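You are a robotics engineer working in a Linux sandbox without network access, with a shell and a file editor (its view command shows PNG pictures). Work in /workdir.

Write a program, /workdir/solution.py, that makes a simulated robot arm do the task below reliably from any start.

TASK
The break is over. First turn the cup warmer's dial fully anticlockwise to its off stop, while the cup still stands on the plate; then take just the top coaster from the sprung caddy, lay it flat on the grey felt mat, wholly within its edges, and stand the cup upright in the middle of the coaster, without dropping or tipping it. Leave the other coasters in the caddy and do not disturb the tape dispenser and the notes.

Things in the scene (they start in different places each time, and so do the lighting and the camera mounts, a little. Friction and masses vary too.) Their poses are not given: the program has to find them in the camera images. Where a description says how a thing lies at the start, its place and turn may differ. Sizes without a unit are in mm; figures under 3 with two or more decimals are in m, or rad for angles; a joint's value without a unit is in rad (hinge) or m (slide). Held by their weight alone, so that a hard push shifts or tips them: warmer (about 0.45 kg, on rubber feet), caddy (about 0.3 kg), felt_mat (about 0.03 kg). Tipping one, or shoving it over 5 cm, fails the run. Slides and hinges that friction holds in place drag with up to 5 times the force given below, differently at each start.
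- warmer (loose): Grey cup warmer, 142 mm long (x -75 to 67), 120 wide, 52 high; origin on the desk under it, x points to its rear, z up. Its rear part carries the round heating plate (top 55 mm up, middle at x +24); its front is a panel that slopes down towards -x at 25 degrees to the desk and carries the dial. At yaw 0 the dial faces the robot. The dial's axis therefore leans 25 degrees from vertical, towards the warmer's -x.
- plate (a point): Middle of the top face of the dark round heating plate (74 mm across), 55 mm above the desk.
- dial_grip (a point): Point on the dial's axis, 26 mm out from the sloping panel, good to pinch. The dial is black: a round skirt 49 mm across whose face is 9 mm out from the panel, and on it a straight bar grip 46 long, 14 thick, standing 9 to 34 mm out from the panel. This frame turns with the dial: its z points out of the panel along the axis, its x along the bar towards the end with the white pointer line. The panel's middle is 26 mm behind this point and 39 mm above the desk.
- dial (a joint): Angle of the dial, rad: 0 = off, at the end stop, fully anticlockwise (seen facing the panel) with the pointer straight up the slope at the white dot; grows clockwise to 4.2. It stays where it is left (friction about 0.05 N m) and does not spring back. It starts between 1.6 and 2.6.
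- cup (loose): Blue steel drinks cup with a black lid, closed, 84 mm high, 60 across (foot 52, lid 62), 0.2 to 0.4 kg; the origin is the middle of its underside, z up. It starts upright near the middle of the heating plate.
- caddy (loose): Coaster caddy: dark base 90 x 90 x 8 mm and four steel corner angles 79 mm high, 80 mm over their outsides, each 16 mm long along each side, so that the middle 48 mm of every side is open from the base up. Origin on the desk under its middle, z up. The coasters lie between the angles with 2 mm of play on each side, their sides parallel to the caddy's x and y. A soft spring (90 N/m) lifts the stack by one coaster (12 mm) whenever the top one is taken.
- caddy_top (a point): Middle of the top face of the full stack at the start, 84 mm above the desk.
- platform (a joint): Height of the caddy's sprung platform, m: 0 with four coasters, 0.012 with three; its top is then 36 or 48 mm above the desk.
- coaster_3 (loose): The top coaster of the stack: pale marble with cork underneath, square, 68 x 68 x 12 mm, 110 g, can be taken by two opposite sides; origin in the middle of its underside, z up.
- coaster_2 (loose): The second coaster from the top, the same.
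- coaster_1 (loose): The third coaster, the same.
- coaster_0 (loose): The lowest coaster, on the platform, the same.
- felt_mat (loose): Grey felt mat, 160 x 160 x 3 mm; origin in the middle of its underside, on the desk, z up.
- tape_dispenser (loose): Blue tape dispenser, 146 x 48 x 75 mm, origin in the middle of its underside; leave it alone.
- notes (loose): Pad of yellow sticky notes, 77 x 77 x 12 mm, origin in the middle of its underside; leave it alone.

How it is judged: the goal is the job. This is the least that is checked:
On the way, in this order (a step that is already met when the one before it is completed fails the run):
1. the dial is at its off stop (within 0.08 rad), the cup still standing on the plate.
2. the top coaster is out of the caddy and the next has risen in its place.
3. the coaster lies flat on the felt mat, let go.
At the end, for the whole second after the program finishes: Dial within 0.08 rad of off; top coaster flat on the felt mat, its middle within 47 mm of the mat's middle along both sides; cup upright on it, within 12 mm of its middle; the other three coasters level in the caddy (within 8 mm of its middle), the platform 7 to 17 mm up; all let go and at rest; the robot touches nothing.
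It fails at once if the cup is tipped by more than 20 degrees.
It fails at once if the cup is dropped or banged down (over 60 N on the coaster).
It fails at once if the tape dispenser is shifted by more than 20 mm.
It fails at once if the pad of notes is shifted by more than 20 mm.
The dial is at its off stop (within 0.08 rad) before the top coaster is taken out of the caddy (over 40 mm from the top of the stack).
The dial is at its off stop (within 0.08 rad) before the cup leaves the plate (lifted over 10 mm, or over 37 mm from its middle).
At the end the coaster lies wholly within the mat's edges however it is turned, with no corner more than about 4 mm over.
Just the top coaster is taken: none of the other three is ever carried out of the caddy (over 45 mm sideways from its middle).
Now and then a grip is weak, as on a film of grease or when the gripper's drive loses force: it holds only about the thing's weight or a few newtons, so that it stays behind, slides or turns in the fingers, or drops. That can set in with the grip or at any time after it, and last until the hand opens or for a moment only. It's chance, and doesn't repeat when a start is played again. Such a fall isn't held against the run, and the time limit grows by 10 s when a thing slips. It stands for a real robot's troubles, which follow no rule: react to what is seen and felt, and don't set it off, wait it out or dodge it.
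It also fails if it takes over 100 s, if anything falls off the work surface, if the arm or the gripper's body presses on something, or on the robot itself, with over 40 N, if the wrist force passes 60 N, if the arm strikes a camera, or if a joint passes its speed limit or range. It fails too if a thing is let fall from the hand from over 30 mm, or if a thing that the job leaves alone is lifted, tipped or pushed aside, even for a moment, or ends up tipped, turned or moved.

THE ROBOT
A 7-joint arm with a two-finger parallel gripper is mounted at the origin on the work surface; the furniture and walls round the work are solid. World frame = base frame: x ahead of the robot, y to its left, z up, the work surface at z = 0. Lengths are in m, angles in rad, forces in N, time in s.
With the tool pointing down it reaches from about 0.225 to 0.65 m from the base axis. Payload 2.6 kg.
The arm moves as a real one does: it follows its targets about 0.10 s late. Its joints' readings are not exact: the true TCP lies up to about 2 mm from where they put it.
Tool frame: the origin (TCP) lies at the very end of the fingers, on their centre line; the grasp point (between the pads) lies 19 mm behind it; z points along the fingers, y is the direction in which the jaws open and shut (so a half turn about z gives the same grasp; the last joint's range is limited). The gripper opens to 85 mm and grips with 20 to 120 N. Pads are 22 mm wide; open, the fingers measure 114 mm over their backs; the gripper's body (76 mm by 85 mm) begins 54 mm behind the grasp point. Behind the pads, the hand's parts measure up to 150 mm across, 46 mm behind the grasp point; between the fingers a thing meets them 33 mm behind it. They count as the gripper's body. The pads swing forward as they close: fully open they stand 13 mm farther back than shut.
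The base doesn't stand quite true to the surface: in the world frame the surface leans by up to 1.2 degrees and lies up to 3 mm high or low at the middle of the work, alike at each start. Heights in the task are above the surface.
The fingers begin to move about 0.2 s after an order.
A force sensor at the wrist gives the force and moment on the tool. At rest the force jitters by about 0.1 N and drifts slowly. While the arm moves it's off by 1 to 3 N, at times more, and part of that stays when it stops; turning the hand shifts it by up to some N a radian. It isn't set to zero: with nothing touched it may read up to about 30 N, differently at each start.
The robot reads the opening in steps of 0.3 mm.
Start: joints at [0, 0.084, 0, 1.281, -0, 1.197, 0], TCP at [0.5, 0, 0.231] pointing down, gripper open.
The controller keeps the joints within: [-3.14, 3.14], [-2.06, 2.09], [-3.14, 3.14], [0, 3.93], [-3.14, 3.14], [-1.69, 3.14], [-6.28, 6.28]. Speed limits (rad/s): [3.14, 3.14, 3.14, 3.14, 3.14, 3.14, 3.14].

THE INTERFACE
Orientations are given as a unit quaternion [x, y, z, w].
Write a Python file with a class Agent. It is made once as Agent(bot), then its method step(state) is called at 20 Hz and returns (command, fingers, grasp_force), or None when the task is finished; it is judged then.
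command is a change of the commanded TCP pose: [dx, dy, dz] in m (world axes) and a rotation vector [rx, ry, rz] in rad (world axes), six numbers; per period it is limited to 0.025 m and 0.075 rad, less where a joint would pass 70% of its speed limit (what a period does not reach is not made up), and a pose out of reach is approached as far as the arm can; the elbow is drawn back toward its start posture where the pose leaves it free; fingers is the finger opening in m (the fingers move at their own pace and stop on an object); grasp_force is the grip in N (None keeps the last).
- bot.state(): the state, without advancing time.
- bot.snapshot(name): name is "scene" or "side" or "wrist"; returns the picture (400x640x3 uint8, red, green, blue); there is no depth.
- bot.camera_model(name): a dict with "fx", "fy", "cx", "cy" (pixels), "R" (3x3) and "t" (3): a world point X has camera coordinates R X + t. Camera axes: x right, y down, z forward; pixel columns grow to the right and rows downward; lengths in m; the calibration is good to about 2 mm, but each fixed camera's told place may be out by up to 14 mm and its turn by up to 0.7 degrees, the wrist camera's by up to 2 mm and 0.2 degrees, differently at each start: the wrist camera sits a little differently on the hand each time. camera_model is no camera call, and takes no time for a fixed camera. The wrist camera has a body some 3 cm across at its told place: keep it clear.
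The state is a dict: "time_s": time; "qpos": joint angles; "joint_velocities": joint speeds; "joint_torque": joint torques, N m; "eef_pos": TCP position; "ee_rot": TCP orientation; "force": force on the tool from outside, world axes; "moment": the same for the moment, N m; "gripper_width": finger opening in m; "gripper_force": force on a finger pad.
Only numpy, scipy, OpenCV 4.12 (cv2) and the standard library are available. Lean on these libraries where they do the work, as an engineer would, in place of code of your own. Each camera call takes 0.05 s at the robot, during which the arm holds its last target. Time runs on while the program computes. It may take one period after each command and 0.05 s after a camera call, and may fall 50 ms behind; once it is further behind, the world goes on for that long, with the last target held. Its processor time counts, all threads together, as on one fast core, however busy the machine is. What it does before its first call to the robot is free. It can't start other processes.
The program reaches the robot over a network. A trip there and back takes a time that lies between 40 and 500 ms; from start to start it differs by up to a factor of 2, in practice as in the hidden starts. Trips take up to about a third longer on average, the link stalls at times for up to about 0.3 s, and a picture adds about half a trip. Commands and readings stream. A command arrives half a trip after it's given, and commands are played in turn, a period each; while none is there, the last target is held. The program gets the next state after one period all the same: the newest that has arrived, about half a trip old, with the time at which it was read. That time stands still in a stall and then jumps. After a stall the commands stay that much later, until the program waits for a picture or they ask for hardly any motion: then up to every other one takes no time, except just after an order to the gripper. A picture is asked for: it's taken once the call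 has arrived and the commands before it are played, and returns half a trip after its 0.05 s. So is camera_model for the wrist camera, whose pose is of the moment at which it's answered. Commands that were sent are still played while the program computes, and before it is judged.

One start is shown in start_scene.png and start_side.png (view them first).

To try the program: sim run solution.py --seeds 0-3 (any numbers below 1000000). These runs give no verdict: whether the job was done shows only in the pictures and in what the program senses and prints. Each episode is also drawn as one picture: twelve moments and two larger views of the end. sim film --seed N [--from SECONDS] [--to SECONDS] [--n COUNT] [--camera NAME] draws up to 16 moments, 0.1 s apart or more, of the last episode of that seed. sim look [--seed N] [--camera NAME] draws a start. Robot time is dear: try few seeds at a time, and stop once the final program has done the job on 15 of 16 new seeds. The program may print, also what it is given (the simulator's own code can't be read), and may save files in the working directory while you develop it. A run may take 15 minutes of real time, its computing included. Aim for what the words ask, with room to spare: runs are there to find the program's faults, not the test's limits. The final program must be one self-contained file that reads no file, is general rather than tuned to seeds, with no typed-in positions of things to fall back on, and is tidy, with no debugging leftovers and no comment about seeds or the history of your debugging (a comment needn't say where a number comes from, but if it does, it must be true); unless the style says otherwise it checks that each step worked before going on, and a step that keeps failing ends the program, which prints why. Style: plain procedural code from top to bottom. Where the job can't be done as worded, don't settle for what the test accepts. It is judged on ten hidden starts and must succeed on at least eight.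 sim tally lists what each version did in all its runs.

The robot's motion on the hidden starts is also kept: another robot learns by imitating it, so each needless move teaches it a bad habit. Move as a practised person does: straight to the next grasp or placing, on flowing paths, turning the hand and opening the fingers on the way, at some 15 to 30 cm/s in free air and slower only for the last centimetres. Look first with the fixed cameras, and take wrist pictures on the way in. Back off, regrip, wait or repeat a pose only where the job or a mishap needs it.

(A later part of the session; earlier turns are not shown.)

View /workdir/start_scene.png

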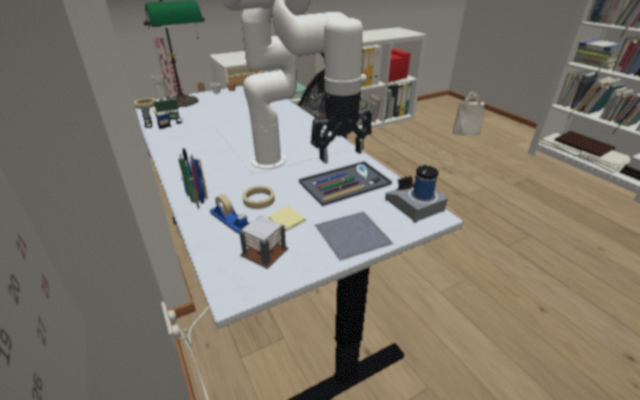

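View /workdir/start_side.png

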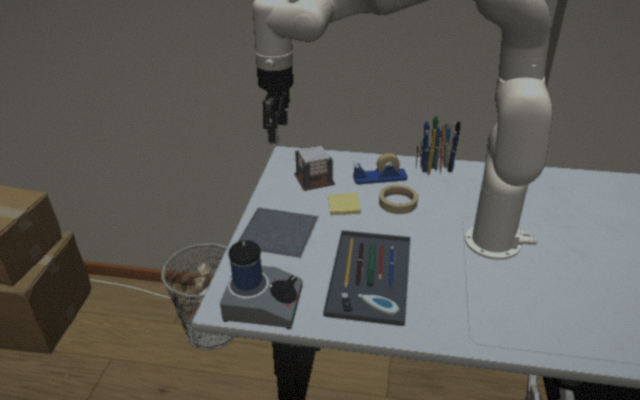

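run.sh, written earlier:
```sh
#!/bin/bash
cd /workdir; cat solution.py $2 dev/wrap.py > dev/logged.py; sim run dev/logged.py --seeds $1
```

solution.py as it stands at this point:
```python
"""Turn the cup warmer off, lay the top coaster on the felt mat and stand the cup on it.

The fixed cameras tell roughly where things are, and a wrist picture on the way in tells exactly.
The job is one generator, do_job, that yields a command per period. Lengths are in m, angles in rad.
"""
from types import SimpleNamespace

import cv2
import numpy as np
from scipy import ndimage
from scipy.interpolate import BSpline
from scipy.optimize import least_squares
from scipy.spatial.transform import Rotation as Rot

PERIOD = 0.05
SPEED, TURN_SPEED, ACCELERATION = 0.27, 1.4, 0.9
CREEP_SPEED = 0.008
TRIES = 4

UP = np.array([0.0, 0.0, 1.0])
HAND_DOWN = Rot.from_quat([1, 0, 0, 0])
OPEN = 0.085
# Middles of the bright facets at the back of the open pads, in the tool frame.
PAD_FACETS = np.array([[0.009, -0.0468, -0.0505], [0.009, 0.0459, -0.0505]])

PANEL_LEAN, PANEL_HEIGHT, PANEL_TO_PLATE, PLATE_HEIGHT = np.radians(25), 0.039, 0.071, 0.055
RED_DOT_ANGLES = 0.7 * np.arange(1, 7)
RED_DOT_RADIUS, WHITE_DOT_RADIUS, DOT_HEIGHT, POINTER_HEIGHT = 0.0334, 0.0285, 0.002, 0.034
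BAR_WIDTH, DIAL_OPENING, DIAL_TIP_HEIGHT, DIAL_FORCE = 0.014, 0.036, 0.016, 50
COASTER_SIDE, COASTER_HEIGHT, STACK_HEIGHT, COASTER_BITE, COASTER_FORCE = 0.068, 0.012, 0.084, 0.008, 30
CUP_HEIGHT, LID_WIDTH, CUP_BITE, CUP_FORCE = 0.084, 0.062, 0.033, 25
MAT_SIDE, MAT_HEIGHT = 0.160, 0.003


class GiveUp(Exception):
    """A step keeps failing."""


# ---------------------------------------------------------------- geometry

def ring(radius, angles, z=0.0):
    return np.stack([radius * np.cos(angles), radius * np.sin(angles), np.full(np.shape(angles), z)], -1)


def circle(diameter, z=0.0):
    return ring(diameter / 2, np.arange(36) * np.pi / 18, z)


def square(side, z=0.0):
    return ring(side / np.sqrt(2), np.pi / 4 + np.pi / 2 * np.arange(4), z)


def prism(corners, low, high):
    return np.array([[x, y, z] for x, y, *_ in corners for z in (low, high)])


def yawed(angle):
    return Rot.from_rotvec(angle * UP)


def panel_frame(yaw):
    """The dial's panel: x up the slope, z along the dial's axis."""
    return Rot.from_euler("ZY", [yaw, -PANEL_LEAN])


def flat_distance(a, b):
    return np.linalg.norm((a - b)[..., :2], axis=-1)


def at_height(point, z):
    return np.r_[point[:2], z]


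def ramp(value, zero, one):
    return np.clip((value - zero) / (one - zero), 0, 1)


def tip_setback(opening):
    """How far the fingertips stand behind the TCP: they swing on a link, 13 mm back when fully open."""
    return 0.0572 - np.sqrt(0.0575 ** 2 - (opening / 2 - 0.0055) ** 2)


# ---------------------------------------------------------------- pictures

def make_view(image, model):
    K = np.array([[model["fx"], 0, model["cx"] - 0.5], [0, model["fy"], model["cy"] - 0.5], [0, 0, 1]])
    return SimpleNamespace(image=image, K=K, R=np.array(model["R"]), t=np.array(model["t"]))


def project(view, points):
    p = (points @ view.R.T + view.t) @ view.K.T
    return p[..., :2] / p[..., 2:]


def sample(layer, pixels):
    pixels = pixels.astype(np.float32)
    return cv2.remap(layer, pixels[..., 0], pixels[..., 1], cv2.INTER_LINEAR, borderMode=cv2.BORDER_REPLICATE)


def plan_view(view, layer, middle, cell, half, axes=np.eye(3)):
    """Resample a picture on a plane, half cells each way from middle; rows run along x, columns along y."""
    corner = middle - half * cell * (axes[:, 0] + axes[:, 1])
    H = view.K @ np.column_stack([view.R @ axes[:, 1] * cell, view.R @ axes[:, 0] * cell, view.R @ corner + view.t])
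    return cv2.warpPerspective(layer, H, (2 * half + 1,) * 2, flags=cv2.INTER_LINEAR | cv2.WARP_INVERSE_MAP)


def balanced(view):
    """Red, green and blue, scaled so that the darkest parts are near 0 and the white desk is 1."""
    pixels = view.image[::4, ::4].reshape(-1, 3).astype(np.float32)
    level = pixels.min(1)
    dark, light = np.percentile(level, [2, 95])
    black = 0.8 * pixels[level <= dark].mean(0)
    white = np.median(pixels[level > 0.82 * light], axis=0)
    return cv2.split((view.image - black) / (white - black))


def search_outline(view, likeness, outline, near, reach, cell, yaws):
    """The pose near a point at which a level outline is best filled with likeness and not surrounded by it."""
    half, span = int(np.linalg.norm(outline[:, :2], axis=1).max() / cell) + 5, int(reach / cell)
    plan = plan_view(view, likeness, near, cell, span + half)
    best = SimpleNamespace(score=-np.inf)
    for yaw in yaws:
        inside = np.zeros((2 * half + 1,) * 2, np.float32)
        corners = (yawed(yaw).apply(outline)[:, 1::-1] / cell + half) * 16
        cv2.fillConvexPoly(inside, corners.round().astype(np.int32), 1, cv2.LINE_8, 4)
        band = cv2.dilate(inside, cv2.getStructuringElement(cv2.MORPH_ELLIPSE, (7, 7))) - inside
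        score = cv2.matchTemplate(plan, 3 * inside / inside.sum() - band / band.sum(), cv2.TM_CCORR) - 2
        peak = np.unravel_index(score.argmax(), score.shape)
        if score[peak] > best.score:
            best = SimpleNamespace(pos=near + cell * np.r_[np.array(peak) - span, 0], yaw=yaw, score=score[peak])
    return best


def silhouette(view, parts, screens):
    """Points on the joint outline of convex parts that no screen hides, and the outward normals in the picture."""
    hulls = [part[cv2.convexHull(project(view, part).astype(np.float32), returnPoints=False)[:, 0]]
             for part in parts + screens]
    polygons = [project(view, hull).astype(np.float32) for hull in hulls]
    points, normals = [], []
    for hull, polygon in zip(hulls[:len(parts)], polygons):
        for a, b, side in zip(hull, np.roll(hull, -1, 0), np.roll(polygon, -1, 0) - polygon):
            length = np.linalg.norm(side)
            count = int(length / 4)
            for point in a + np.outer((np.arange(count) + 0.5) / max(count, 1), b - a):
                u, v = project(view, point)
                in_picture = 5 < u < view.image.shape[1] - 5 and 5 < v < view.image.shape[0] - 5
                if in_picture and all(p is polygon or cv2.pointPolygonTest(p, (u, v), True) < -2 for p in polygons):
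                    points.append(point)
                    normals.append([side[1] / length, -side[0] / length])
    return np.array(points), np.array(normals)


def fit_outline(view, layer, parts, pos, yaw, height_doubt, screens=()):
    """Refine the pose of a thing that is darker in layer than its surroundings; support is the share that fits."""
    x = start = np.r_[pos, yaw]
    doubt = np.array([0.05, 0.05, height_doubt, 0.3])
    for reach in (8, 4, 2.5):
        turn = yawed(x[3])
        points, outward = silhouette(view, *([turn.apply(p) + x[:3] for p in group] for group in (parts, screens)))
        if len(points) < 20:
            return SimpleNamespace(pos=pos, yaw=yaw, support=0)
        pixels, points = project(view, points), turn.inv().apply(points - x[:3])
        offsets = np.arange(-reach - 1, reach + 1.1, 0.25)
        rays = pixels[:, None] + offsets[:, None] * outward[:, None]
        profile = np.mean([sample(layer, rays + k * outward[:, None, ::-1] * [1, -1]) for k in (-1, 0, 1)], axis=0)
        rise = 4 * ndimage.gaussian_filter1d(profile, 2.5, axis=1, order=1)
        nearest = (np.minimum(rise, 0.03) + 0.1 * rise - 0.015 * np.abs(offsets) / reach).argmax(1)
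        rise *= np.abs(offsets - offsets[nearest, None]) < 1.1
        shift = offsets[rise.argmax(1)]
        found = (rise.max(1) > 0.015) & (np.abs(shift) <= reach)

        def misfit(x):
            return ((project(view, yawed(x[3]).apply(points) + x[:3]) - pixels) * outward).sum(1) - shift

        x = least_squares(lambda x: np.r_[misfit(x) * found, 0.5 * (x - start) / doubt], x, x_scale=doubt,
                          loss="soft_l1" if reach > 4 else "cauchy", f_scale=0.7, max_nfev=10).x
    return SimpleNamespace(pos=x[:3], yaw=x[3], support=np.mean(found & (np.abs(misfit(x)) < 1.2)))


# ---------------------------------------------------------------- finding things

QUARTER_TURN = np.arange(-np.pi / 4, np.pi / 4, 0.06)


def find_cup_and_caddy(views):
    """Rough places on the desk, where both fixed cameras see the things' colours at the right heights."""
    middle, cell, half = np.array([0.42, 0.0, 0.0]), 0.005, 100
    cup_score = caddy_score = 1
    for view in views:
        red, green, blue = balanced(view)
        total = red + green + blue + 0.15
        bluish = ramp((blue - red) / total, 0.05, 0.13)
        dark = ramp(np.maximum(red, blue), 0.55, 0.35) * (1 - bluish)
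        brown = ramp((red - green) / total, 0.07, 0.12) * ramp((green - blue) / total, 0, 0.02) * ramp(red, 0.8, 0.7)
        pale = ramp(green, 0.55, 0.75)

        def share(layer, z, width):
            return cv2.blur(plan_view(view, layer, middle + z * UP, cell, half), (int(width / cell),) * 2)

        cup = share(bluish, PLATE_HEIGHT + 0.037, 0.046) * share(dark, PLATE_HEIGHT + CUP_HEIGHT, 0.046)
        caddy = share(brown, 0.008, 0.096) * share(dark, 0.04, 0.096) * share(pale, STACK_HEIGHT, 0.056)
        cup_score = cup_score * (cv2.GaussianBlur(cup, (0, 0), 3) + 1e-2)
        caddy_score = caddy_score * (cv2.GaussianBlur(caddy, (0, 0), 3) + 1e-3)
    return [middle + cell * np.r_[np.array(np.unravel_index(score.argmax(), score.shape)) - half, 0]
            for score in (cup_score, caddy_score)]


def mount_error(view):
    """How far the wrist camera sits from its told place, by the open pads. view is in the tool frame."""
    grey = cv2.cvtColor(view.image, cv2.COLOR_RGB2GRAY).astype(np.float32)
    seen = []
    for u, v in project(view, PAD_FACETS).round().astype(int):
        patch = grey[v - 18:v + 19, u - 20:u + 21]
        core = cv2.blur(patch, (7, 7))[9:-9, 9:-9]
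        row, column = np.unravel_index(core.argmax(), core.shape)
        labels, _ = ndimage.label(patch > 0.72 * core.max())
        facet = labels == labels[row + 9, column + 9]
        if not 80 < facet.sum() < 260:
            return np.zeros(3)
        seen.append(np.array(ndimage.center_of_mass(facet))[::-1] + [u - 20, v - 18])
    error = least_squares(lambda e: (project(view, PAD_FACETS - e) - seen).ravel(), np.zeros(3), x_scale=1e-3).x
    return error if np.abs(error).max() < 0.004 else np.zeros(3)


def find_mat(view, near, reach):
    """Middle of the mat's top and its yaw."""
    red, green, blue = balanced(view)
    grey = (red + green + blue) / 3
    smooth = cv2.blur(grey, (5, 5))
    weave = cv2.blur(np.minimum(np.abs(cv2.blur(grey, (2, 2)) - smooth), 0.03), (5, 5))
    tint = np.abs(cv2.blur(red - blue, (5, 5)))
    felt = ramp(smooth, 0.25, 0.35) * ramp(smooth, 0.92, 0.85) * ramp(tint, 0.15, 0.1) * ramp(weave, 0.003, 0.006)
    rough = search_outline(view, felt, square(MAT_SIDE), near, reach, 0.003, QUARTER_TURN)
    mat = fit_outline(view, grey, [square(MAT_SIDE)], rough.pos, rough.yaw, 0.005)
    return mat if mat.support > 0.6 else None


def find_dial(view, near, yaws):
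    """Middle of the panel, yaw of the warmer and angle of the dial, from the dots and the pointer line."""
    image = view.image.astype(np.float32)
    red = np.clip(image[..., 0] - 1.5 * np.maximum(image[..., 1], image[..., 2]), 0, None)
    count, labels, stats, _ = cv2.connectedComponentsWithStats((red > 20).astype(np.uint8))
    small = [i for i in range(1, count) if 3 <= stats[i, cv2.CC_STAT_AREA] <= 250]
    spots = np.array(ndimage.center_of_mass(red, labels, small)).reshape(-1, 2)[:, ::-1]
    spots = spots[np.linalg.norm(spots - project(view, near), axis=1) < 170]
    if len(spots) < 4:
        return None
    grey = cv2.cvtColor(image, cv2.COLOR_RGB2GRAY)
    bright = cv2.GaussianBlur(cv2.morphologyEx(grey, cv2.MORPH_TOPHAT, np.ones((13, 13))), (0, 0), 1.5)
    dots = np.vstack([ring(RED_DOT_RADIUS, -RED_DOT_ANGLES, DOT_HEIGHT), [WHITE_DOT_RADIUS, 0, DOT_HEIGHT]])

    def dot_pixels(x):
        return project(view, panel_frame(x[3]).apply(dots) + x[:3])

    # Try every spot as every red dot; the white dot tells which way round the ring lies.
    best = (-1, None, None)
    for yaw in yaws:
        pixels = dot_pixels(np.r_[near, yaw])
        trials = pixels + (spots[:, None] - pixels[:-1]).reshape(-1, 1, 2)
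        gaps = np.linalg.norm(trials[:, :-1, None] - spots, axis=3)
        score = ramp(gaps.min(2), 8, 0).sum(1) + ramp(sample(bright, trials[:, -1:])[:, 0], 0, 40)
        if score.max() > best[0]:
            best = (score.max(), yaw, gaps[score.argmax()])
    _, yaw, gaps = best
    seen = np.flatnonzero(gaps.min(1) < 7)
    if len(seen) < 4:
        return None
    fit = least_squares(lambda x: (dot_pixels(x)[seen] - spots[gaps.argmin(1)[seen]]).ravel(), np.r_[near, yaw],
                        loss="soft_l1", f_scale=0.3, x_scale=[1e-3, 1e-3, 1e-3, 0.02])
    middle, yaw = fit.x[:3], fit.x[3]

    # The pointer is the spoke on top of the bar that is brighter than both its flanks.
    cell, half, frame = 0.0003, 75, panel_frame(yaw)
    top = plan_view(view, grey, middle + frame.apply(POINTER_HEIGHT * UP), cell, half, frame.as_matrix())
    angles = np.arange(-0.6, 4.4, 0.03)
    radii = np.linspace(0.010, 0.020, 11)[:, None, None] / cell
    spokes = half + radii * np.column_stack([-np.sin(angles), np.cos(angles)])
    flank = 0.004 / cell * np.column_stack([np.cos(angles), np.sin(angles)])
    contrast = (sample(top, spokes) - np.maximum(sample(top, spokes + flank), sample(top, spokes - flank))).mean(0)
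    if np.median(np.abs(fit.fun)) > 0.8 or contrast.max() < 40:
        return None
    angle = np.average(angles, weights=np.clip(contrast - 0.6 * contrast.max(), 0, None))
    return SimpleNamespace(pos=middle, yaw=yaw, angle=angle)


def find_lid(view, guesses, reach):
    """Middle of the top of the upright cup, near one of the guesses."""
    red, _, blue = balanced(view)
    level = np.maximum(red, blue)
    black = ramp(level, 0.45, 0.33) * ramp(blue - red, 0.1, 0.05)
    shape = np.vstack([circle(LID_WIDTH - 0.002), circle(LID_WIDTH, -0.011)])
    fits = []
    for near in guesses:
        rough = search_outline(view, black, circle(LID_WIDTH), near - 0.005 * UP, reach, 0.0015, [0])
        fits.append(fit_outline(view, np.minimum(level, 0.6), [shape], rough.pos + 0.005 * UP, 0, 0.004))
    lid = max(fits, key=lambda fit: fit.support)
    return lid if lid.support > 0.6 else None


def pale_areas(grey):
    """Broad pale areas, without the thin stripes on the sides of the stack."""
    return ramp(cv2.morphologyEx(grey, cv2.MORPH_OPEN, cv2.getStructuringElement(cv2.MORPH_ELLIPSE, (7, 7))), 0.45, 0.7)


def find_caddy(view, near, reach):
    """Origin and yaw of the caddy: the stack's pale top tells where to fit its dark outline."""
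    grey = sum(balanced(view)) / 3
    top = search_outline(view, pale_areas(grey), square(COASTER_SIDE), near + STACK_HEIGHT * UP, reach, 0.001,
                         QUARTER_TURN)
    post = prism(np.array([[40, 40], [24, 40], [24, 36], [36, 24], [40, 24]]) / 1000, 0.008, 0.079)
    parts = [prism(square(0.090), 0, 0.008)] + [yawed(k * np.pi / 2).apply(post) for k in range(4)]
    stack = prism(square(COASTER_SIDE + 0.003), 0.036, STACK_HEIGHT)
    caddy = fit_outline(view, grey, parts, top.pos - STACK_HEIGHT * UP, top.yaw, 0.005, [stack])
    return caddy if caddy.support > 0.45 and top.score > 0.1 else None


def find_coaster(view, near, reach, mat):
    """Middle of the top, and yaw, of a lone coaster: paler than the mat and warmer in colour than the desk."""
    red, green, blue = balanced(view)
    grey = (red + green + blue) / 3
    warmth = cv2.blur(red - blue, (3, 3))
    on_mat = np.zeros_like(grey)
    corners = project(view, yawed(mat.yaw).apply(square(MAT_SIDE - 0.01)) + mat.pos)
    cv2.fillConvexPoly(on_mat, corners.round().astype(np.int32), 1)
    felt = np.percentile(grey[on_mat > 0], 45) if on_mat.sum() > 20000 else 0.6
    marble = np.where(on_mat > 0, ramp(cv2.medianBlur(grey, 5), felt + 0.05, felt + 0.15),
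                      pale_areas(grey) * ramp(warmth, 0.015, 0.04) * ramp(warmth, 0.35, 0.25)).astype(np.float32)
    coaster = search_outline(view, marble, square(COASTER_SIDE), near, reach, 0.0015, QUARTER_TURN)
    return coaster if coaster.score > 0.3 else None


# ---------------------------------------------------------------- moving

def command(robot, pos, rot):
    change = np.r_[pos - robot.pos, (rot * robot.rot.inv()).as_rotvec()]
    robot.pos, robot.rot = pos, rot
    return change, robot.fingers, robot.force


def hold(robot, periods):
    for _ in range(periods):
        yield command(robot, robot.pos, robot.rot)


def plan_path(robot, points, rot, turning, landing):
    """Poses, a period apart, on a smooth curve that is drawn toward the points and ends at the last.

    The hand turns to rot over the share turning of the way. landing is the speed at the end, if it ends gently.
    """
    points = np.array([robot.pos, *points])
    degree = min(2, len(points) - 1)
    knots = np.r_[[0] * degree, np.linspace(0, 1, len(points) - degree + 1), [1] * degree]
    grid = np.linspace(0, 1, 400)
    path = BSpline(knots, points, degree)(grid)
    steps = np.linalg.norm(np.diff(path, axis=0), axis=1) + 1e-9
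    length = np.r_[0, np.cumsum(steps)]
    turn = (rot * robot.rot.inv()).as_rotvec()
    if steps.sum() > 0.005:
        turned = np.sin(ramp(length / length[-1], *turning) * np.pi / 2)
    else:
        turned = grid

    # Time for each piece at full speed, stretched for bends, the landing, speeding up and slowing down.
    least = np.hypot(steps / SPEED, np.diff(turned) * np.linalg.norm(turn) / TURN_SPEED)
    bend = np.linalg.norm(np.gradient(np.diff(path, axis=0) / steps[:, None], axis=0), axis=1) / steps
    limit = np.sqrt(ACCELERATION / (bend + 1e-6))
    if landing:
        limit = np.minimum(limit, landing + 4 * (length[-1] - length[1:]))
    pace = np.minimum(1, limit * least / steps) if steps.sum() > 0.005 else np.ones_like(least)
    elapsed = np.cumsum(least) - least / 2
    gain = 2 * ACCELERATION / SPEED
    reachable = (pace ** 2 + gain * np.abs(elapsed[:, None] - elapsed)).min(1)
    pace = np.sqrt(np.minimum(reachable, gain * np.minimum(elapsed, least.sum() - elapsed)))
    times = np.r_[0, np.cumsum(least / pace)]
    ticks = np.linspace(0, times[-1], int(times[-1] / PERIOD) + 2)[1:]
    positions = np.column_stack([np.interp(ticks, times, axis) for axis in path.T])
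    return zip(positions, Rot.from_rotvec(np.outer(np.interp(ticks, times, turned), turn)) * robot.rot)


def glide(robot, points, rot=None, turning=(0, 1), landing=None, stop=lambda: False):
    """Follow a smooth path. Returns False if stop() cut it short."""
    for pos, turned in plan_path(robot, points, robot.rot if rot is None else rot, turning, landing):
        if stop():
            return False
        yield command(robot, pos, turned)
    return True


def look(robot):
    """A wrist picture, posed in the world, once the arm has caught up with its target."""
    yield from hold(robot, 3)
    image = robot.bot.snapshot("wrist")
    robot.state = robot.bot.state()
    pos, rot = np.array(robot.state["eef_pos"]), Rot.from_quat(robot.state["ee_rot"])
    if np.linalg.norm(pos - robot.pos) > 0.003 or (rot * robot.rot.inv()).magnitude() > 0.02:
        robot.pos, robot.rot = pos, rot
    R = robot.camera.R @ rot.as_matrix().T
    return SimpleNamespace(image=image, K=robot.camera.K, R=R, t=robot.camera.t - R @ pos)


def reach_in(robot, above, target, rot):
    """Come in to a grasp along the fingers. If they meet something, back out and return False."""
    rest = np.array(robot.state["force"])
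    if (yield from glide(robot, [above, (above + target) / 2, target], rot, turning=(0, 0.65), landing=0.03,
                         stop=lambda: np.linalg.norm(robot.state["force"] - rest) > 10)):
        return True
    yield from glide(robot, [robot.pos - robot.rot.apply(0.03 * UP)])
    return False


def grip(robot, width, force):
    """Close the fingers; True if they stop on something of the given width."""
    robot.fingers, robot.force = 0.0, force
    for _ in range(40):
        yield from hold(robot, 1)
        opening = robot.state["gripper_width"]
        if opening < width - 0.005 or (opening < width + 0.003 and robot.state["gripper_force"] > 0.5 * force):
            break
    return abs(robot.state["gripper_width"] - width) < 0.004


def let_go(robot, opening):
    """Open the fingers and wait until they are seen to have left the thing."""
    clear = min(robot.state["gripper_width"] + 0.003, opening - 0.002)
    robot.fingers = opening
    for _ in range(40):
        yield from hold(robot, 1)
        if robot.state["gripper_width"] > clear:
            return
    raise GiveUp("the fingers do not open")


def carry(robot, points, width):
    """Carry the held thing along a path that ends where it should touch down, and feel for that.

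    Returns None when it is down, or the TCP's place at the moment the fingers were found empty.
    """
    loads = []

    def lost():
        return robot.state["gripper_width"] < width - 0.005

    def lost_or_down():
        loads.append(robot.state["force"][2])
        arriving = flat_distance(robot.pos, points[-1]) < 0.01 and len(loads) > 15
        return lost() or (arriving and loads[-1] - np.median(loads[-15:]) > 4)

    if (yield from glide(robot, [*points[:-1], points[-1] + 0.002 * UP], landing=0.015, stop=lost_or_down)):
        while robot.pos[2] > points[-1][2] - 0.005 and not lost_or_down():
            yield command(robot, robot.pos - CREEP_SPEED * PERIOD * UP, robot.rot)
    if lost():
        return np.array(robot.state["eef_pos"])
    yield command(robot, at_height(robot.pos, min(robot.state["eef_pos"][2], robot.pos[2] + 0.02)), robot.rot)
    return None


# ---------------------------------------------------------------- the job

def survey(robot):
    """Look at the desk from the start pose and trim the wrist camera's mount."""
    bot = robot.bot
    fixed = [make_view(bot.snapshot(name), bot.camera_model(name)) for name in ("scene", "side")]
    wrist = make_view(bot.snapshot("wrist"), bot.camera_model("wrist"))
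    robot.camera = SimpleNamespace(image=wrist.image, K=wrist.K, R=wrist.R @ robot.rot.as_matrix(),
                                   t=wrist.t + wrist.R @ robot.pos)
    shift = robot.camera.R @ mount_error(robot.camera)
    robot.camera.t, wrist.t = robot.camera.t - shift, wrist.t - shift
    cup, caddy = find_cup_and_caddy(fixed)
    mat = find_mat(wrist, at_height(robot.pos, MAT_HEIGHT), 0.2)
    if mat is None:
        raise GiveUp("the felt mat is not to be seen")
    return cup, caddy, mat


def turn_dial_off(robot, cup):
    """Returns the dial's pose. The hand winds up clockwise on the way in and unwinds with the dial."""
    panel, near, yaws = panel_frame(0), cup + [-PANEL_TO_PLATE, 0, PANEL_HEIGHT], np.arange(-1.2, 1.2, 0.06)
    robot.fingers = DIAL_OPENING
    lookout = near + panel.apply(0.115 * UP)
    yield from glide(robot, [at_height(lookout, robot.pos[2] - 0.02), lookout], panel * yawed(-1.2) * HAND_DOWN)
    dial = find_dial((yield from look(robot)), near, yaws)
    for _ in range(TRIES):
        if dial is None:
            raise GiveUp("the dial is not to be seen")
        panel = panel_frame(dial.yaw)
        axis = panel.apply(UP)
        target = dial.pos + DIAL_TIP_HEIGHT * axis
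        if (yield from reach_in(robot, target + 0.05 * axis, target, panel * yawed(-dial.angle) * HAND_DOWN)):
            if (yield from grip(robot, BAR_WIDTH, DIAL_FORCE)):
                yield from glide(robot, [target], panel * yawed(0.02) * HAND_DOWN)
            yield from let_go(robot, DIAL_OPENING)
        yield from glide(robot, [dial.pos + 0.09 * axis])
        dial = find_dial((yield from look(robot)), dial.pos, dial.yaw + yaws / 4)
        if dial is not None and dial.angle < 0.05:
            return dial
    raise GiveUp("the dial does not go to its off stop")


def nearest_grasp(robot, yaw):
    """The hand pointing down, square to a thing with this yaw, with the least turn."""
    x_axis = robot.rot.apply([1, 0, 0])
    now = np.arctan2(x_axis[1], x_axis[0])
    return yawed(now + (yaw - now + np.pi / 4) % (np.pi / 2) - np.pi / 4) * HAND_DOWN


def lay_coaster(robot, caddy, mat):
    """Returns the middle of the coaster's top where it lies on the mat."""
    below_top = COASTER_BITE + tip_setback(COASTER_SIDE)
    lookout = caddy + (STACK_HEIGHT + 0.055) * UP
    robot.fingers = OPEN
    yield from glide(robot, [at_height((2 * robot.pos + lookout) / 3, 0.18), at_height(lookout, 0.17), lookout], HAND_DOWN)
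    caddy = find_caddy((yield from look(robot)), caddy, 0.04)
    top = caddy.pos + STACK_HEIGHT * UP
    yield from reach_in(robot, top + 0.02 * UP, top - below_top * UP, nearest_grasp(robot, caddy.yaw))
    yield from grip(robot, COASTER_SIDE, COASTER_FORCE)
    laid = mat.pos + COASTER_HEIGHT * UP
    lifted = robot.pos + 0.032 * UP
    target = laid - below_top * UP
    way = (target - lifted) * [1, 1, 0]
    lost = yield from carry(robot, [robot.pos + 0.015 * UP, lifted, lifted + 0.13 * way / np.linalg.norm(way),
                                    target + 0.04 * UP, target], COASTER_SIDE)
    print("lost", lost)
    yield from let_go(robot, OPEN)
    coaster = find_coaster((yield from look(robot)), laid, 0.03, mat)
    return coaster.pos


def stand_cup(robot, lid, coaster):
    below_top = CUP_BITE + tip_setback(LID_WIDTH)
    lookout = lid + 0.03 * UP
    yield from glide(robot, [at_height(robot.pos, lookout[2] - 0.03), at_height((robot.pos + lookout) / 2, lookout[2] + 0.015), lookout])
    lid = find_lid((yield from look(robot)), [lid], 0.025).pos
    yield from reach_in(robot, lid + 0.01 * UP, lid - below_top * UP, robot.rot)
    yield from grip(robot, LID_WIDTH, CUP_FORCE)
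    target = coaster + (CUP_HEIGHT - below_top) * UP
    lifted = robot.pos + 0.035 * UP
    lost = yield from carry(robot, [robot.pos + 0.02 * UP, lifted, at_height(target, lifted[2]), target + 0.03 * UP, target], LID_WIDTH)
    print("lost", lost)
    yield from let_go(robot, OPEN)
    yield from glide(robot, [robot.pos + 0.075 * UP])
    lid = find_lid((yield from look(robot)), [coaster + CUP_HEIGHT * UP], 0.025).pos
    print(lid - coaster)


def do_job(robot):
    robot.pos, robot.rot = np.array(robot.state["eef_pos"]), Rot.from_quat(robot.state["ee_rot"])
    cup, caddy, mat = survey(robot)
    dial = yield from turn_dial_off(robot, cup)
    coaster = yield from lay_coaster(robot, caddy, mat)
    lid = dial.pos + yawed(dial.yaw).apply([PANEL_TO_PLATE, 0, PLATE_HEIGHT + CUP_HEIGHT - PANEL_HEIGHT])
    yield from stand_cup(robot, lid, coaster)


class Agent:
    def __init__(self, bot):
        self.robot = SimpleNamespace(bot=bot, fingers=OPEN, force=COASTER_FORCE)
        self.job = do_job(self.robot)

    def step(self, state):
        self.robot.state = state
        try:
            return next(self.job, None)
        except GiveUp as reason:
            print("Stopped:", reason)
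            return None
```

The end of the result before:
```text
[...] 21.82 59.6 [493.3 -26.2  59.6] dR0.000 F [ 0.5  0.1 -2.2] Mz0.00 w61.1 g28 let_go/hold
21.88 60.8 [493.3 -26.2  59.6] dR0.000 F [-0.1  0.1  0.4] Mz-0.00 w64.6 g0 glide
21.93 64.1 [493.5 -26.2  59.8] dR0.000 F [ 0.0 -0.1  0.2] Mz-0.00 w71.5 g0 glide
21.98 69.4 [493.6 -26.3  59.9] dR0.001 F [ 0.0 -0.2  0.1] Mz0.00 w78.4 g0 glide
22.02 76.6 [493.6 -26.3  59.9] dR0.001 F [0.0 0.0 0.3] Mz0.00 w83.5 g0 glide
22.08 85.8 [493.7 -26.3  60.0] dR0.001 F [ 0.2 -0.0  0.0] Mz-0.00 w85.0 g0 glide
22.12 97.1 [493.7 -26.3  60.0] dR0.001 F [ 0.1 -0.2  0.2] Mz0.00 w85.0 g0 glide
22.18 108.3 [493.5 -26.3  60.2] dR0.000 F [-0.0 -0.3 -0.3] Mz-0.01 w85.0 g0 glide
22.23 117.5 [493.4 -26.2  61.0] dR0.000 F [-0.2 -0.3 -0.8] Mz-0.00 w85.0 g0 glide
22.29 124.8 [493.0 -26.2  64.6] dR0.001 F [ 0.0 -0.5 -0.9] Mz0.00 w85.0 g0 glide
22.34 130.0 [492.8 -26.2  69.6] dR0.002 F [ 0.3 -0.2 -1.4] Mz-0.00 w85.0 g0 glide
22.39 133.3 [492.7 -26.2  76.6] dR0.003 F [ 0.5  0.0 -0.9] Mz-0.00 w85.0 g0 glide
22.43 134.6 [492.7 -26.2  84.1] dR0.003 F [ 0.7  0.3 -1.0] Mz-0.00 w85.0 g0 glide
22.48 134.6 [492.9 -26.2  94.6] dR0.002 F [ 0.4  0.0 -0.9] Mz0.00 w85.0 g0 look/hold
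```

```bash
cd /workdir; python3 - <<'E'
s=open('solution.py').read()
s=s.replace('''CREEP_SPEED = 0.008
TRIES = 4
''','''# Speed limits near the end of a path: the distances left, and the speeds there.
NO_LANDING = ([0], [SPEED])
LANDING = ([0, 0.06], [0.02, SPEED])
DIAL_LANDING = ([0, 0.03, 0.08], [0.025, 0.07, SPEED])
CUP_LANDING = ([0, 0.008, 0.035, 0.1], [0.02, 0.045, 0.055, SPEED])
TRIES = 4
''')
s=s.replace('''    limit = np.sqrt(ACCELERATION / (bend + 1e-6))
    if landing:
        limit = np.minimum(limit, landing + 4 * (length[-1] - length[1:]))
''','''    limit = np.minimum(np.sqrt(ACCELERATION / (bend + 1e-6)), np.interp(length[-1] - length[1:], *landing))
''').replace("turning of the way. landing is the speed at the end, if it ends gently.","of the way that turning gives.").replace("landing=None","landing=NO_LANDING")
a=s.index('def find_coaster');b=s.index('# ---------------------------------------------------------------- moving')
s=s[:a]+'''def region(view, points):
    """Mask of the convex hull of some points."""
    mask = np.zeros(view.image.shape[:2], np.uint8)
    return cv2.fillConvexPoly(mask, cv2.convexHull(project(view, points).round().astype(np.int32)), 1) > 0


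def find_coaster(view, near, reach, mat, caddy):
    """Middle of the top, and yaw, of a lone coaster: paler than the mat and warmer in colour than the desk."""
    red, green, blue = balanced(view)
    grey = (red + green + blue) / 3
    warmth = cv2.blur(red - blue, (3, 3))
    marble = pale_areas(grey) * ramp(warmth, 0.015, 0.04) * ramp(warmth, 0.35, 0.25)
    on_mat = region(view, yawed(mat.yaw).apply(square(MAT_SIDE - 0.002)) + mat.pos)
    pale_on_mat = cv2.medianBlur(grey, 5)[on_mat]
    felt = pale_on_mat[pale_on_mat > 0.3]
    if len(felt) > 5000:
        marble[on_mat] = ramp(pale_on_mat - np.percentile(felt, 25), 0.08, 0.16)
    marble[region(view, yawed(caddy.yaw).apply(prism(square(0.080), 0, STACK_HEIGHT)) + caddy.pos)] = 0
    coaster = search_outline(view, marble, square(COASTER_SIDE), near, reach, 0.0015, QUARTER_TURN)
    return coaster if coaster.score > 0.2 else None


'''+s[b:]
a=s.index('def look(robot)');b=s.index('class Agent')
s=s[:a]+'''def measured_pose(robot):
    return np.array(robot.state["eef_pos"]), Rot.from_quat(robot.state["ee_rot"])


def fell_short(robot):
    """With the arm at rest: has the controller dropped part of the commanded motion? If so, take that in."""
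    pos, rot = measured_pose(robot)
    if np.linalg.norm(pos - robot.pos) < 0.0015 and (rot * robot.rot.inv()).magnitude() < 0.015:
        return False
    robot.pos, robot.rot = pos, rot
    return True


def settle(robot):
    """Wait until the arm is at its target, or has come to rest short of it, and make up the difference."""
    pos, rot = robot.pos, robot.rot
    for _ in range(3):
        trail = []
        while np.linalg.norm(robot.state["eef_pos"] - pos) > 0.0015 and len(trail) < 30:
            trail.append(SimpleNamespace(pos=np.array(robot.state["eef_pos"]), time=robot.state["time_s"]))
            if len(trail) > 7 and np.linalg.norm(trail[-1].pos - trail[-3].pos) < 0.002 * (trail[-1].time - trail[-3].time):
                break
            yield from hold(robot, 1)
        if not fell_short(robot):
            return
        yield from glide(robot, [pos], rot, landing=DIAL_LANDING)


def look(robot, settling=3):
    """A wrist picture, posed in the world, once the arm has caught up with its target."""
    yield from hold(robot, settling)
    image = robot.bot.snapshot("wrist")
    robot.state = robot.bot.state()
    fell_short(robot)
    pos, rot = measured_pose(robot)
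    R = robot.camera.R @ rot.as_matrix().T
    return SimpleNamespace(image=image, K=robot.camera.K, R=R, t=robot.camera.t - R @ pos)


def reach_in(robot, points, rot, landing=LANDING, turning=(0, 0.65)):
    """Come in to a grasp. Returns False if the fingers meet something on the way."""
    rest = np.array(robot.state["force"])
    if (yield from glide(robot, points, rot, turning, landing, lambda: np.linalg.norm(robot.state["force"] - rest) > 12)):
        return True
    print("The hand met something; backing out.")
    yield from glide(robot, [robot.state["eef_pos"] - robot.rot.apply(0.02 * UP)])
    return False


def grip(robot, width, force):
    """Close the fingers; True if they stop on something of the given width."""
    robot.fingers, robot.force = max(width - 0.012, 0), force
    touching = 0
    for _ in range(40):
        yield from hold(robot, 1)
        excess = robot.state["gripper_width"] - width
        touching += excess < 0.002
        if touching > 3 or (touching and robot.state["gripper_force"] > 0.5 * force):
            break
    return abs(excess) < 0.004


def let_go(robot, opening, clear=None):
    """Open the fingers and wait until they are seen to be clear of the thing."""
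    clear = min(clear or robot.state["gripper_width"] + 0.003, opening - 0.002)
    robot.fingers = opening
    for _ in range(40):
        yield from hold(robot, 1)
        if robot.state["gripper_width"] > clear:
            return
    raise GiveUp("the fingers do not open")


def carry(robot, points, width, landing):
    """Carry the held thing along a path that ends where it should touch down, and feel for that.

    Returns None when it is down, or else the TCP's place when the thing was last felt between the fingers.
    """
    loads, last_held = [], np.array(robot.state["eef_pos"])

    def lost():
        return robot.state["gripper_width"] < width - 0.005

    def lost_or_down(support=5):
        loads.append(robot.state["force"][2])
        if robot.state["gripper_width"] > width - 0.003:
            last_held[:] = robot.state["eef_pos"]
        arriving = flat_distance(robot.state["eef_pos"], points[-1]) < 0.01 and len(loads) > 20
        return lost() or (arriving and loads[-1] - np.median(loads[-20:]) > support)

    if (yield from glide(robot, [*points[:-1], points[-1] - 0.0015 * UP], landing=landing, stop=lost_or_down)):
        while robot.pos[2] > points[-1][2] - 0.007 and not lost_or_down(2.5):
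            arrived = robot.state["eef_pos"][2] < robot.pos[2] + 0.0007
            yield command(robot, robot.pos - 0.0015 * arrived * UP, robot.rot)
            if len(loads) > 200:
                break
    if robot.state["eef_pos"][2] > robot.pos[2] + 0.003:
        yield command(robot, at_height(robot.pos, min(robot.state["eef_pos"][2], robot.pos[2] + 0.024)), robot.rot)
    return last_held if lost() else None


def grasp_rotation(robot, thing, obstacles):
    """The hand pointing down and square to a thing, with the least turn that keeps the fingers off the obstacles."""
    x_axis = robot.rot.apply([1, 0, 0])
    now = np.arctan2(x_axis[1], x_axis[0])
    turns = (thing.yaw - now + np.pi / 2 * np.arange(2) + np.pi / 2) % np.pi - np.pi / 2

    def cost(turn):
        fingers = thing.pos + yawed(now + turn).apply([[0, 0.06, 0], [0, -0.06, 0]])
        return abs(turn) + 100 * sum(max(0, radius - flat_distance(fingers, pos).min()) for pos, radius in obstacles)

    return yawed(now + min(turns, key=cost)) * HAND_DOWN


# ---------------------------------------------------------------- the job

def survey(robot):
    """Look at the desk from the start pose and trim the wrist camera's mount."""
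    bot = robot.bot
    fixed = [make_view(bot.snapshot(name), bot.camera_model(name)) for name in ("scene", "side")]
    wrist = make_view(bot.snapshot("wrist"), bot.camera_model("wrist"))
    robot.camera = SimpleNamespace(image=wrist.image, K=wrist.K, R=wrist.R @ robot.rot.as_matrix(),
                                   t=wrist.t + wrist.R @ robot.pos)
    shift = robot.camera.R @ mount_error(robot.camera)
    robot.camera.t, wrist.t = robot.camera.t - shift, wrist.t - shift
    cup, caddy = find_cup_and_caddy(fixed)
    mat = find_mat(wrist, at_height(robot.pos, MAT_HEIGHT), 0.2)
    if mat is None:
        raise GiveUp("the felt mat is not to be seen")
    return cup, caddy, mat


def look_at_warmer(robot, cup):
    """Go to where the dial and the cup are both in view, winding the hand up clockwise on the way."""
    panel, near = panel_frame(0), cup + [-PANEL_TO_PLATE, 0, PANEL_HEIGHT]
    robot.fingers = DIAL_OPENING
    for wind in (1.2, 1.9):
        lookout = near + panel.apply(0.12 * UP)
        yield from glide(robot, [at_height(lookout, (robot.pos[2] + lookout[2]) / 2), lookout],
                         panel * yawed(-wind) * HAND_DOWN)
        view = yield from look(robot)
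        dial = find_dial(view, near, np.arange(-1.2, 1.2, 0.06))
        if dial is not None:
            lid = dial.pos + yawed(dial.yaw).apply([PANEL_TO_PLATE, 0, PLATE_HEIGHT + CUP_HEIGHT - PANEL_HEIGHT])
            lid = find_lid(view, [lid], 0.025)
            if lid is not None:
                return dial, lid.pos
    raise GiveUp("the dial and the cup are not to be seen")


def turn_dial_off(robot, dial):
    """Returns the dial's pose once it is seen to be off; the open fingers are then still beside it."""
    for _ in range(TRIES):
        panel, yaws = panel_frame(dial.yaw), dial.yaw + np.arange(-0.3, 0.31, 0.04)
        axis = panel.apply(UP)
        target = dial.pos + DIAL_TIP_HEIGHT * axis
        robot.fingers = DIAL_OPENING
        if (yield from reach_in(robot, [target + 0.055 * axis, target + 0.03 * axis, target],
                                panel * yawed(-dial.angle) * HAND_DOWN, DIAL_LANDING)):
            # The wrist is nearly straight here, and the controller may not have kept up.
            yield from settle(robot)
            if (yield from grip(robot, BAR_WIDTH, DIAL_FORCE)):
                yield from glide(robot, [target], panel * yawed(0.015) * HAND_DOWN)
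                yield from let_go(robot, OPEN, clear=0.055)
                seen = find_dial((yield from look(robot, 0)), dial.pos, yaws)
                if seen is not None and seen.angle < DIAL_OFF:
                    return seen
            else:
                yield from let_go(robot, DIAL_OPENING)
        print("The dial is not seen to be off; looking again.")
        yield from glide(robot, [dial.pos + 0.095 * axis])
        dial = find_dial((yield from look(robot)), dial.pos, yaws)
        if dial is None:
            raise GiveUp("the dial is lost from view")
        if dial.angle < DIAL_OFF:
            return dial
    raise GiveUp("the dial does not go to its off stop")


def look_at_caddy(robot, dial, near):
    """Draw the hand out along the dial's axis and swing over to the caddy."""
    axis = panel_frame(dial.yaw).apply(UP)
    lookout = near + (STACK_HEIGHT + 0.055) * UP
    clear = dial.pos + 0.15 * axis
    robot.fingers = OPEN
    yield from glide(robot, [(robot.pos + clear) / 2, clear, at_height(lookout, clear[2] - 0.01), lookout],
                     yawed(dial.yaw / 2) * HAND_DOWN, turning=(0.1, 1))
    for reach in (0.04, 0.07):
        caddy = find_caddy((yield from look(robot)), near, reach)
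        if caddy is not None:
            return caddy
        yield from glide(robot, [robot.pos + 0.04 * UP])
    raise GiveUp("the caddy is not to be seen")


def inside_mat(points, mat, margin):
    return np.abs(yawed(-mat.yaw).apply(points - mat.pos)[..., :2]).max() < MAT_SIDE / 2 - margin


def well_on_mat(coaster, mat):
    return coaster is not None and inside_mat(yawed(coaster.yaw).apply(square(COASTER_SIDE)) + coaster.pos, mat, 0.008)


def look_down_on(robot, place, height):
    """Rise with the fingers opening, and look at where something was lost."""
    robot.fingers = OPEN
    lookout = at_height(place, max(height, robot.pos[2] + 0.01))
    yield from glide(robot, [at_height(robot.pos, lookout[2]), lookout])
    return (yield from look(robot))


def seek_coaster(robot, place, caddy, mat):
    """Find the coaster again, on the desk or else on the caddy. Returns it and the caddy."""
    view = yield from look_down_on(robot, place, 0.16)
    at_caddy = flat_distance(place, caddy.pos) < 0.05
    if at_caddy:
        caddy = find_caddy(view, caddy.pos, 0.03) or caddy
    for turn in (np.pi / 2, -np.pi, 0):
        coaster = find_coaster(view, at_height(place, mat.pos[2] + COASTER_HEIGHT), 0.11, mat, caddy)
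        if coaster is not None:
            if not inside_mat(coaster.pos, mat, 0):
                share = flat_distance(coaster.pos, mat.pos) / flat_distance(caddy.pos, mat.pos)
                coaster.pos[2] = np.interp(share, [0, 1], [mat.pos[2] - MAT_HEIGHT, caddy.pos[2]]) + COASTER_HEIGHT
            return coaster, caddy
        if at_caddy:
            return find_top_of_stack(view, caddy), caddy
        if turn:
            yield from glide(robot, [robot.pos], yawed(turn) * robot.rot)
            view = yield from look(robot)
    raise GiveUp("the fallen coaster is not to be found lying flat")


def lay_coaster(robot, caddy, mat, warmer):
    """Returns the middle of the coaster's top where it lies on the mat, with the open fingers beside it."""
    below_top = (COASTER_BITE + tip_setback(COASTER_SIDE)) * UP
    laid = mat.pos + COASTER_HEIGHT * UP
    coaster = SimpleNamespace(pos=caddy.pos + STACK_HEIGHT * UP, yaw=caddy.yaw)
    for _ in range(TRIES):
        place, on_caddy = coaster.pos, coaster.pos[2] > laid[2] + 0.03
        rot = grasp_rotation(robot, coaster, [] if on_caddy else [(caddy.pos, 0.085), warmer])
        above = place + (0.025 if on_caddy else 0.11) * UP
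        if (yield from reach_in(robot, [above, place, place - below_top], rot)):
            if (yield from grip(robot, COASTER_SIDE, COASTER_FORCE)):
                lifted = robot.pos + (0.032 if on_caddy else 0.02) * UP
                way = (laid - lifted) * [1, 1, 0]
                clear = lifted + way * min(0.13 / np.linalg.norm(way), 0.8)
                path = [(robot.pos + lifted) / 2, lifted, clear, laid - below_top + 0.02 * UP, laid - below_top]
                place = yield from carry(robot, path, COASTER_SIDE, LANDING)
            if place is None:
                yield from let_go(robot, OPEN)
                coaster, place = find_coaster((yield from look(robot, 0)), laid, 0.03, mat, caddy), laid
                if well_on_mat(coaster, mat):
                    return coaster.pos
        print("The coaster is not where it should be; looking for it.")
        coaster, caddy = yield from seek_coaster(robot, place, caddy, mat)
        if well_on_mat(coaster, mat):
            return coaster.pos
    raise GiveUp("the coaster does not get onto the mat")


def stand_cup(robot, lid, coaster, obstacles):
    """Fetch the cup by its lid, stand it on the coaster and lift the hand clear."""
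    below_top = (CUP_BITE + tip_setback(LID_WIDTH)) * UP
    stood, on_plate, rot = coaster + CUP_HEIGHT * UP, lid, robot.rot
    robot.fingers = OPEN
    for _ in range(TRIES):
        place, above = lid, lid + 0.025 * UP
        path = [at_height(robot.pos, max(above[2], robot.pos[2])), above, lid - 0.005 * UP, lid - below_top]
        if (yield from reach_in(robot, path, rot, turning=(0, 0.4))) and (yield from grip(robot, LID_WIDTH, CUP_FORCE)):
            target = stood - below_top
            lifted = at_height(robot.pos, max(robot.pos[2], target[2]) + CUP_BITE)
            path = [(robot.pos + lifted) / 2, lifted, at_height(target, lifted[2]), target + 0.025 * UP, target]
            place = yield from carry(robot, path, LID_WIDTH, CUP_LANDING)
            if place is None:
                yield from let_go(robot, OPEN)
                place = stood
        by_warmer = flat_distance(place, on_plate) < 0.12
        view = yield from look_down_on(robot, place, (on_plate if by_warmer else stood)[2] + 0.035)
        heights = [stood[2], stood[2] - COASTER_HEIGHT] + [on_plate[2]] * int(by_warmer)
        cup = find_lid(view, [at_height(place, z) for z in heights], 0.07)
        if cup is None:
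            raise GiveUp("the cup is not to be found standing upright")
        lid = cup.pos
        if flat_distance(lid, stood) < 0.007 and abs(lid[2] - stood[2]) < 0.006:
            return
        print("The cup is not in the middle of the coaster; fetching it again.")
        x_axis = robot.rot.apply([1, 0, 0])
        cup.yaw = np.arctan2(x_axis[1], x_axis[0])
        rot = grasp_rotation(robot, cup, obstacles if lid[2] < on_plate[2] - 0.02 else [])
    raise GiveUp("the cup does not get onto the coaster")


def do_job(robot):
    robot.pos, robot.rot = measured_pose(robot)
    rough_cup, rough_caddy, mat = survey(robot)

    before, lid = yield from look_at_warmer(robot, rough_cup)
    dial = yield from turn_dial_off(robot, before)
    # The cup has gone along with any small shift of the warmer.
    lid = at_height(dial.pos + yawed(dial.yaw - before.yaw).apply(lid - before.pos), lid[2])
    warmer = (dial.pos + yawed(dial.yaw).apply([0.043, 0, 0]), 0.11)

    caddy = yield from look_at_caddy(robot, dial, rough_caddy)
    coaster = yield from lay_coaster(robot, caddy, mat, warmer)

    yield from stand_cup(robot, lid, coaster, [warmer, (caddy.pos, 0.085)])
    print("Done: the dial is off and the cup stands on the coaster on the mat.")


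'''+s[b:]
s=s.replace('''DIAL_TIP_HEIGHT, DIAL_FORCE = 0.014, 0.036, 0.016, 50''','''DIAL_TIP_HEIGHT, DIAL_FORCE, DIAL_OFF = 0.014, 0.036, 0.017, 50, 0.05''')
s=s.replace('''def region(view''','''def find_top_of_stack(view, caddy):
    """The uppermost coaster on the caddy: seated in it, or lying askew on the corner angles."""
    seated = SimpleNamespace(pos=caddy.pos + STACK_HEIGHT * UP, yaw=caddy.yaw)
    top = search_outline(view, pale_areas(sum(balanced(view)) / 3), square(COASTER_SIDE), seated.pos + 0.003 * UP, 0.04,
                         0.001, QUARTER_TURN)
    if flat_distance(top.pos, seated.pos) < 0.005:
        return seated
    top.pos[2] = seated.pos[2] + 0.005
    return top


def region(view''')
open('solution.py','w').write(s)
E
dev/run.sh 8-13 2>&1 | grep -v -e mount_error -e drawn
```

```text
seed 8: ran (23.26 s, 0.17 s of it while the program computed)
  peaks (forces smoothed over 0.04 s; joint_speed as a share of its limit): {'wrist_N': 9.5, 'joint_speed': 0.7}
  printed:
    0.00 find_cup_and_caddy [([0.505, 0.13 , 0.   ]), ([ 0.53, -0.19,  0.  ])] 21ms
    0.00 find_mat (pos=([ 0.4935, -0.0279,  0.0031]), yaw=(-0.11610719608139375), support=(1.0)) 40ms
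    2.86 find_dial (pos=([0.4307, 0.1391, 0.042 ]), yaw=(0.15094504811338502), angle=(2.335767962585357)) 20ms
    2.86 find_lid (pos=([0.4976, 0.1517, 0.1405]), yaw=(0.05364699098668287), support=(0.9571428571428572)) 20ms
    8.13 find_dial (pos=([0.4313, 0.1395, 0.0411]), yaw=(0.1558607079652333), angle=(0.010983692993180527)) 18ms
    10.77 find_caddy (pos=([ 0.5193, -0.1814, -0.0016]), yaw=(0.27505621049902), support=(1.0)) 62ms
    15.17 find_coaster (pos=([ 0.495 , -0.0264,  0.0151]), yaw=(0.2946018366025527), score=(0.83196473)) 31ms
    21.84 find_lid (pos=([ 0.4941, -0.0269,  0.0963]), yaw=(-0.055377217386205366), support=(0.9078947368421053)) 34ms
    Done: the dial is off and the cup stands on the coaster on the mat.
    /workdir/data/r_1799214127194.pkl
seed 9: ran (23.42 s, 0.12 s of it while the program computed)
  peaks (forces smoothed over 0.04 s; joint_speed as a share of its limit): {'wrist_N': 15.44, 'joint_speed': 0.58}
  printed:
    0.00 find_cup_and_caddy [([0.55 , 0.255, 0.   ]), ([ 0.515, -0.245,  0.   ])] 41ms
    0.00 find_mat (pos=([0.4524, 0.0463, 0.0031]), yaw=(-0.20952617626356412), support=(1.0)) 34ms
    2.72 find_dial (pos=([0.4667, 0.2536, 0.0436]), yaw=(0.14453925910802023), angle=(2.2513217792846545)) 26ms
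    2.72 find_lid (pos=([0.5379, 0.2677, 0.1429]), yaw=(-0.014703788265595407), support=(0.9746835443037974)) 21ms
    7.76 find_dial (pos=([0.4679, 0.2541, 0.0425]), yaw=(0.15485386559611125), angle=(0.010672164861277865)) 21ms
    10.85 find_caddy (pos=([ 0.5116, -0.2883, -0.0021]), yaw=(0.26185108198738966), support=(0.9320388349514563)) 62ms
    15.47 find_coaster (pos=([0.4539, 0.0463, 0.0151]), yaw=(0.23460183660255263), score=(0.84392047)) 30ms
    22.07 find_lid (pos=([0.4517, 0.0456, 0.0969]), yaw=(-0.05753364732646453), support=(0.9078947368421053)) 33ms
    Done: the dial is off and the cup stands on the coaster on the mat.
    /workdir/data/r_1799214140233.pkl
seed 10: ran (24.4 s, 0.11 s of it while the program computed)
  peaks (forces smoothed over 0.04 s; joint_speed as a share of its limit): {'wrist_N': 9.51, 'joint_speed': 0.43}
  printed:
    0.00 find_cup_and_caddy [([ 0.535, -0.215,  0.   ]), ([0.555, 0.22 , 0.   ])] 26ms
    0.00 find_mat (pos=([0.4795, 0.0208, 0.0037]), yaw=(-0.0721602976984159), support=(1.0)) 32ms
    2.73 find_dial (pos=([ 0.4545, -0.2058,  0.0387]), yaw=(-0.16580971778826328), angle=(2.3967807193469395)) 26ms
    2.73 find_lid (pos=([ 0.5266, -0.2153,  0.1371]), yaw=(0.050226331927939655), support=(0.9736842105263158)) 20ms
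    9.04 find_dial (pos=([ 0.4551, -0.2051,  0.0383]), yaw=(-0.1546164823392661), angle=(0.023736482740984104)) 17ms
    11.94 find_caddy (pos=([0.5336, 0.2059, 0.0026]), yaw=(0.32342275606679965), support=(1.0)) 58ms
    16.34 find_coaster (pos=([0.4795, 0.0208, 0.0157]), yaw=(0.2946018366025527), score=(0.80489016)) 31ms
    23.06 find_lid (pos=([0.4759, 0.0195, 0.0966]), yaw=(-0.020226723095387297), support=(0.8947368421052632)) 31ms
    Done: the dial is off and the cup stands on the coaster on the mat.
    /workdir/data/r_1799214128079.pkl
seed 11: ran (23.77 s, 0.12 s of it while the program computed)
  peaks (forces smoothed over 0.04 s; joint_speed as a share of its limit): {'wrist_N': 11.78, 'joint_speed': 0.62}
  printed:
    0.00 find_cup_and_caddy [([0.515, 0.23 , 0.   ]), ([ 0.47, -0.24,  0.  ])] 37ms
    0.00 find_mat (pos=([0.4681, 0.0535, 0.0034]), yaw=(0.013004322471990135), support=(1.0)) 32ms
    2.68 find_dial (pos=([0.4397, 0.2681, 0.0433]), yaw=(-0.227805348210922), angle=(1.826499786934854)) 21ms
    2.68 find_lid (pos=([0.506 , 0.2495, 0.1417]), yaw=(0.03611725548114878), support=(0.972972972972973)) 19ms
    8.28 find_dial (pos=([0.4405, 0.2685, 0.0425]), yaw=(-0.21607138847626595), angle=(0.017314918899886907)) 16ms
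    11.47 find_caddy (pos=([ 0.449 , -0.2429, -0.0031]), yaw=(-0.6165531614486288), support=(0.8636363636363636)) 60ms
    15.91 find_coaster (pos=([0.4696, 0.055 , 0.0154]), yaw=(-0.6053981633974481), score=(0.80474925)) 33ms
    22.43 find_lid (pos=([0.4701, 0.0542, 0.0967]), yaw=(-0.03710571511888649), support=(0.868421052631579)) 32ms
    Done: the dial is off and the cup stands on the coaster on the mat.
    /workdir/data/r_1799214129277.pkl
seed 12: ran (23.04 s, 0.15 s of it while the program computed)
  peaks (forces smoothed over 0.04 s; joint_speed as a share of its limit): {'wrist_N': 12.15, 'joint_speed': 0.42}
  printed:
    0.00 find_cup_and_caddy [([ 0.53 , -0.195,  0.   ]), ([0.51, 0.25, 0.  ])] 20ms
    0.00 find_mat (pos=([0.4545, 0.1061, 0.0041]), yaw=(0.02830452161625524), support=(1.0)) 32ms
    2.49 find_dial (pos=([ 0.4442, -0.1807,  0.0393]), yaw=(-0.15262070924359405), angle=(1.950364677173875)) 20ms
    2.49 find_lid (pos=([ 0.5122, -0.1918,  0.1372]), yaw=(-0.033053624625015064), support=(0.9743589743589743)) 19ms
    7.86 find_dial (pos=([ 0.4448, -0.1797,  0.0387]), yaw=(-0.13936280514595914), angle=(0.026228700666778754)) 16ms
    10.73 find_caddy (pos=([0.4963, 0.2506, 0.0028]), yaw=(0.2309633894767441), support=(0.9879518072289156)) 55ms
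    14.64 find_coaster (pos=([0.4545, 0.1076, 0.0161]), yaw=(0.23460183660255263), score=(0.87213683)) 31ms
    21.66 find_lid (pos=([0.4512, 0.1069, 0.0975]), yaw=(0.0055741061970214995), support=(0.9210526315789473)) 33ms
    Done: the dial is off and the cup stands on the coaster on the mat.
    /workdir/data/r_1799214146433.pkl
seed 13: ran (23.2 s, 0.23 s of it while the program computed)
  peaks (forces smoothed over 0.04 s; joint_speed as a share of its limit): {'wrist_N': 10.83, 'joint_speed': 0.4}
  printed:
    0.00 find_cup_and_caddy [([ 0.535, -0.21 ,  0.   ]), ([0.495, 0.205, 0.   ])] 25ms
    0.00 find_mat (pos=([0.518 , 0.018 , 0.0038]), yaw=(0.16396874152572607), support=(0.9829545454545454)) 32ms
    2.58 find_dial (pos=([ 0.4626, -0.2064,  0.0389]), yaw=(-0.11125859532785692), angle=(2.075989115743021)) 23ms
    2.58 find_lid (pos=([ 0.5329, -0.2116,  0.1369]), yaw=(0.030535749407802144), support=(0.9736842105263158)) 23ms
    7.77 find_dial (pos=([ 0.4632, -0.2056,  0.0384]), yaw=(-0.10296830359212372), angle=(0.019988062341963517)) 20ms
    10.54 find_caddy (pos=([0.4971, 0.2036, 0.0025]), yaw=(0.10265656372271142), support=(1.0)) 68ms
    14.79 find_coaster (pos=([0.518 , 0.018 , 0.0158]), yaw=(0.11460183660255252), score=(0.8349376)) 32ms
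    21.82 find_lid (pos=([0.5139, 0.0174, 0.0964]), yaw=(-0.03971607321595608), support=(0.8947368421052632)) 30ms
    Done: the dial is off and the cup stands on the coaster on the mat.
    /workdir/data/r_1799214147144.pkl
6 run
```

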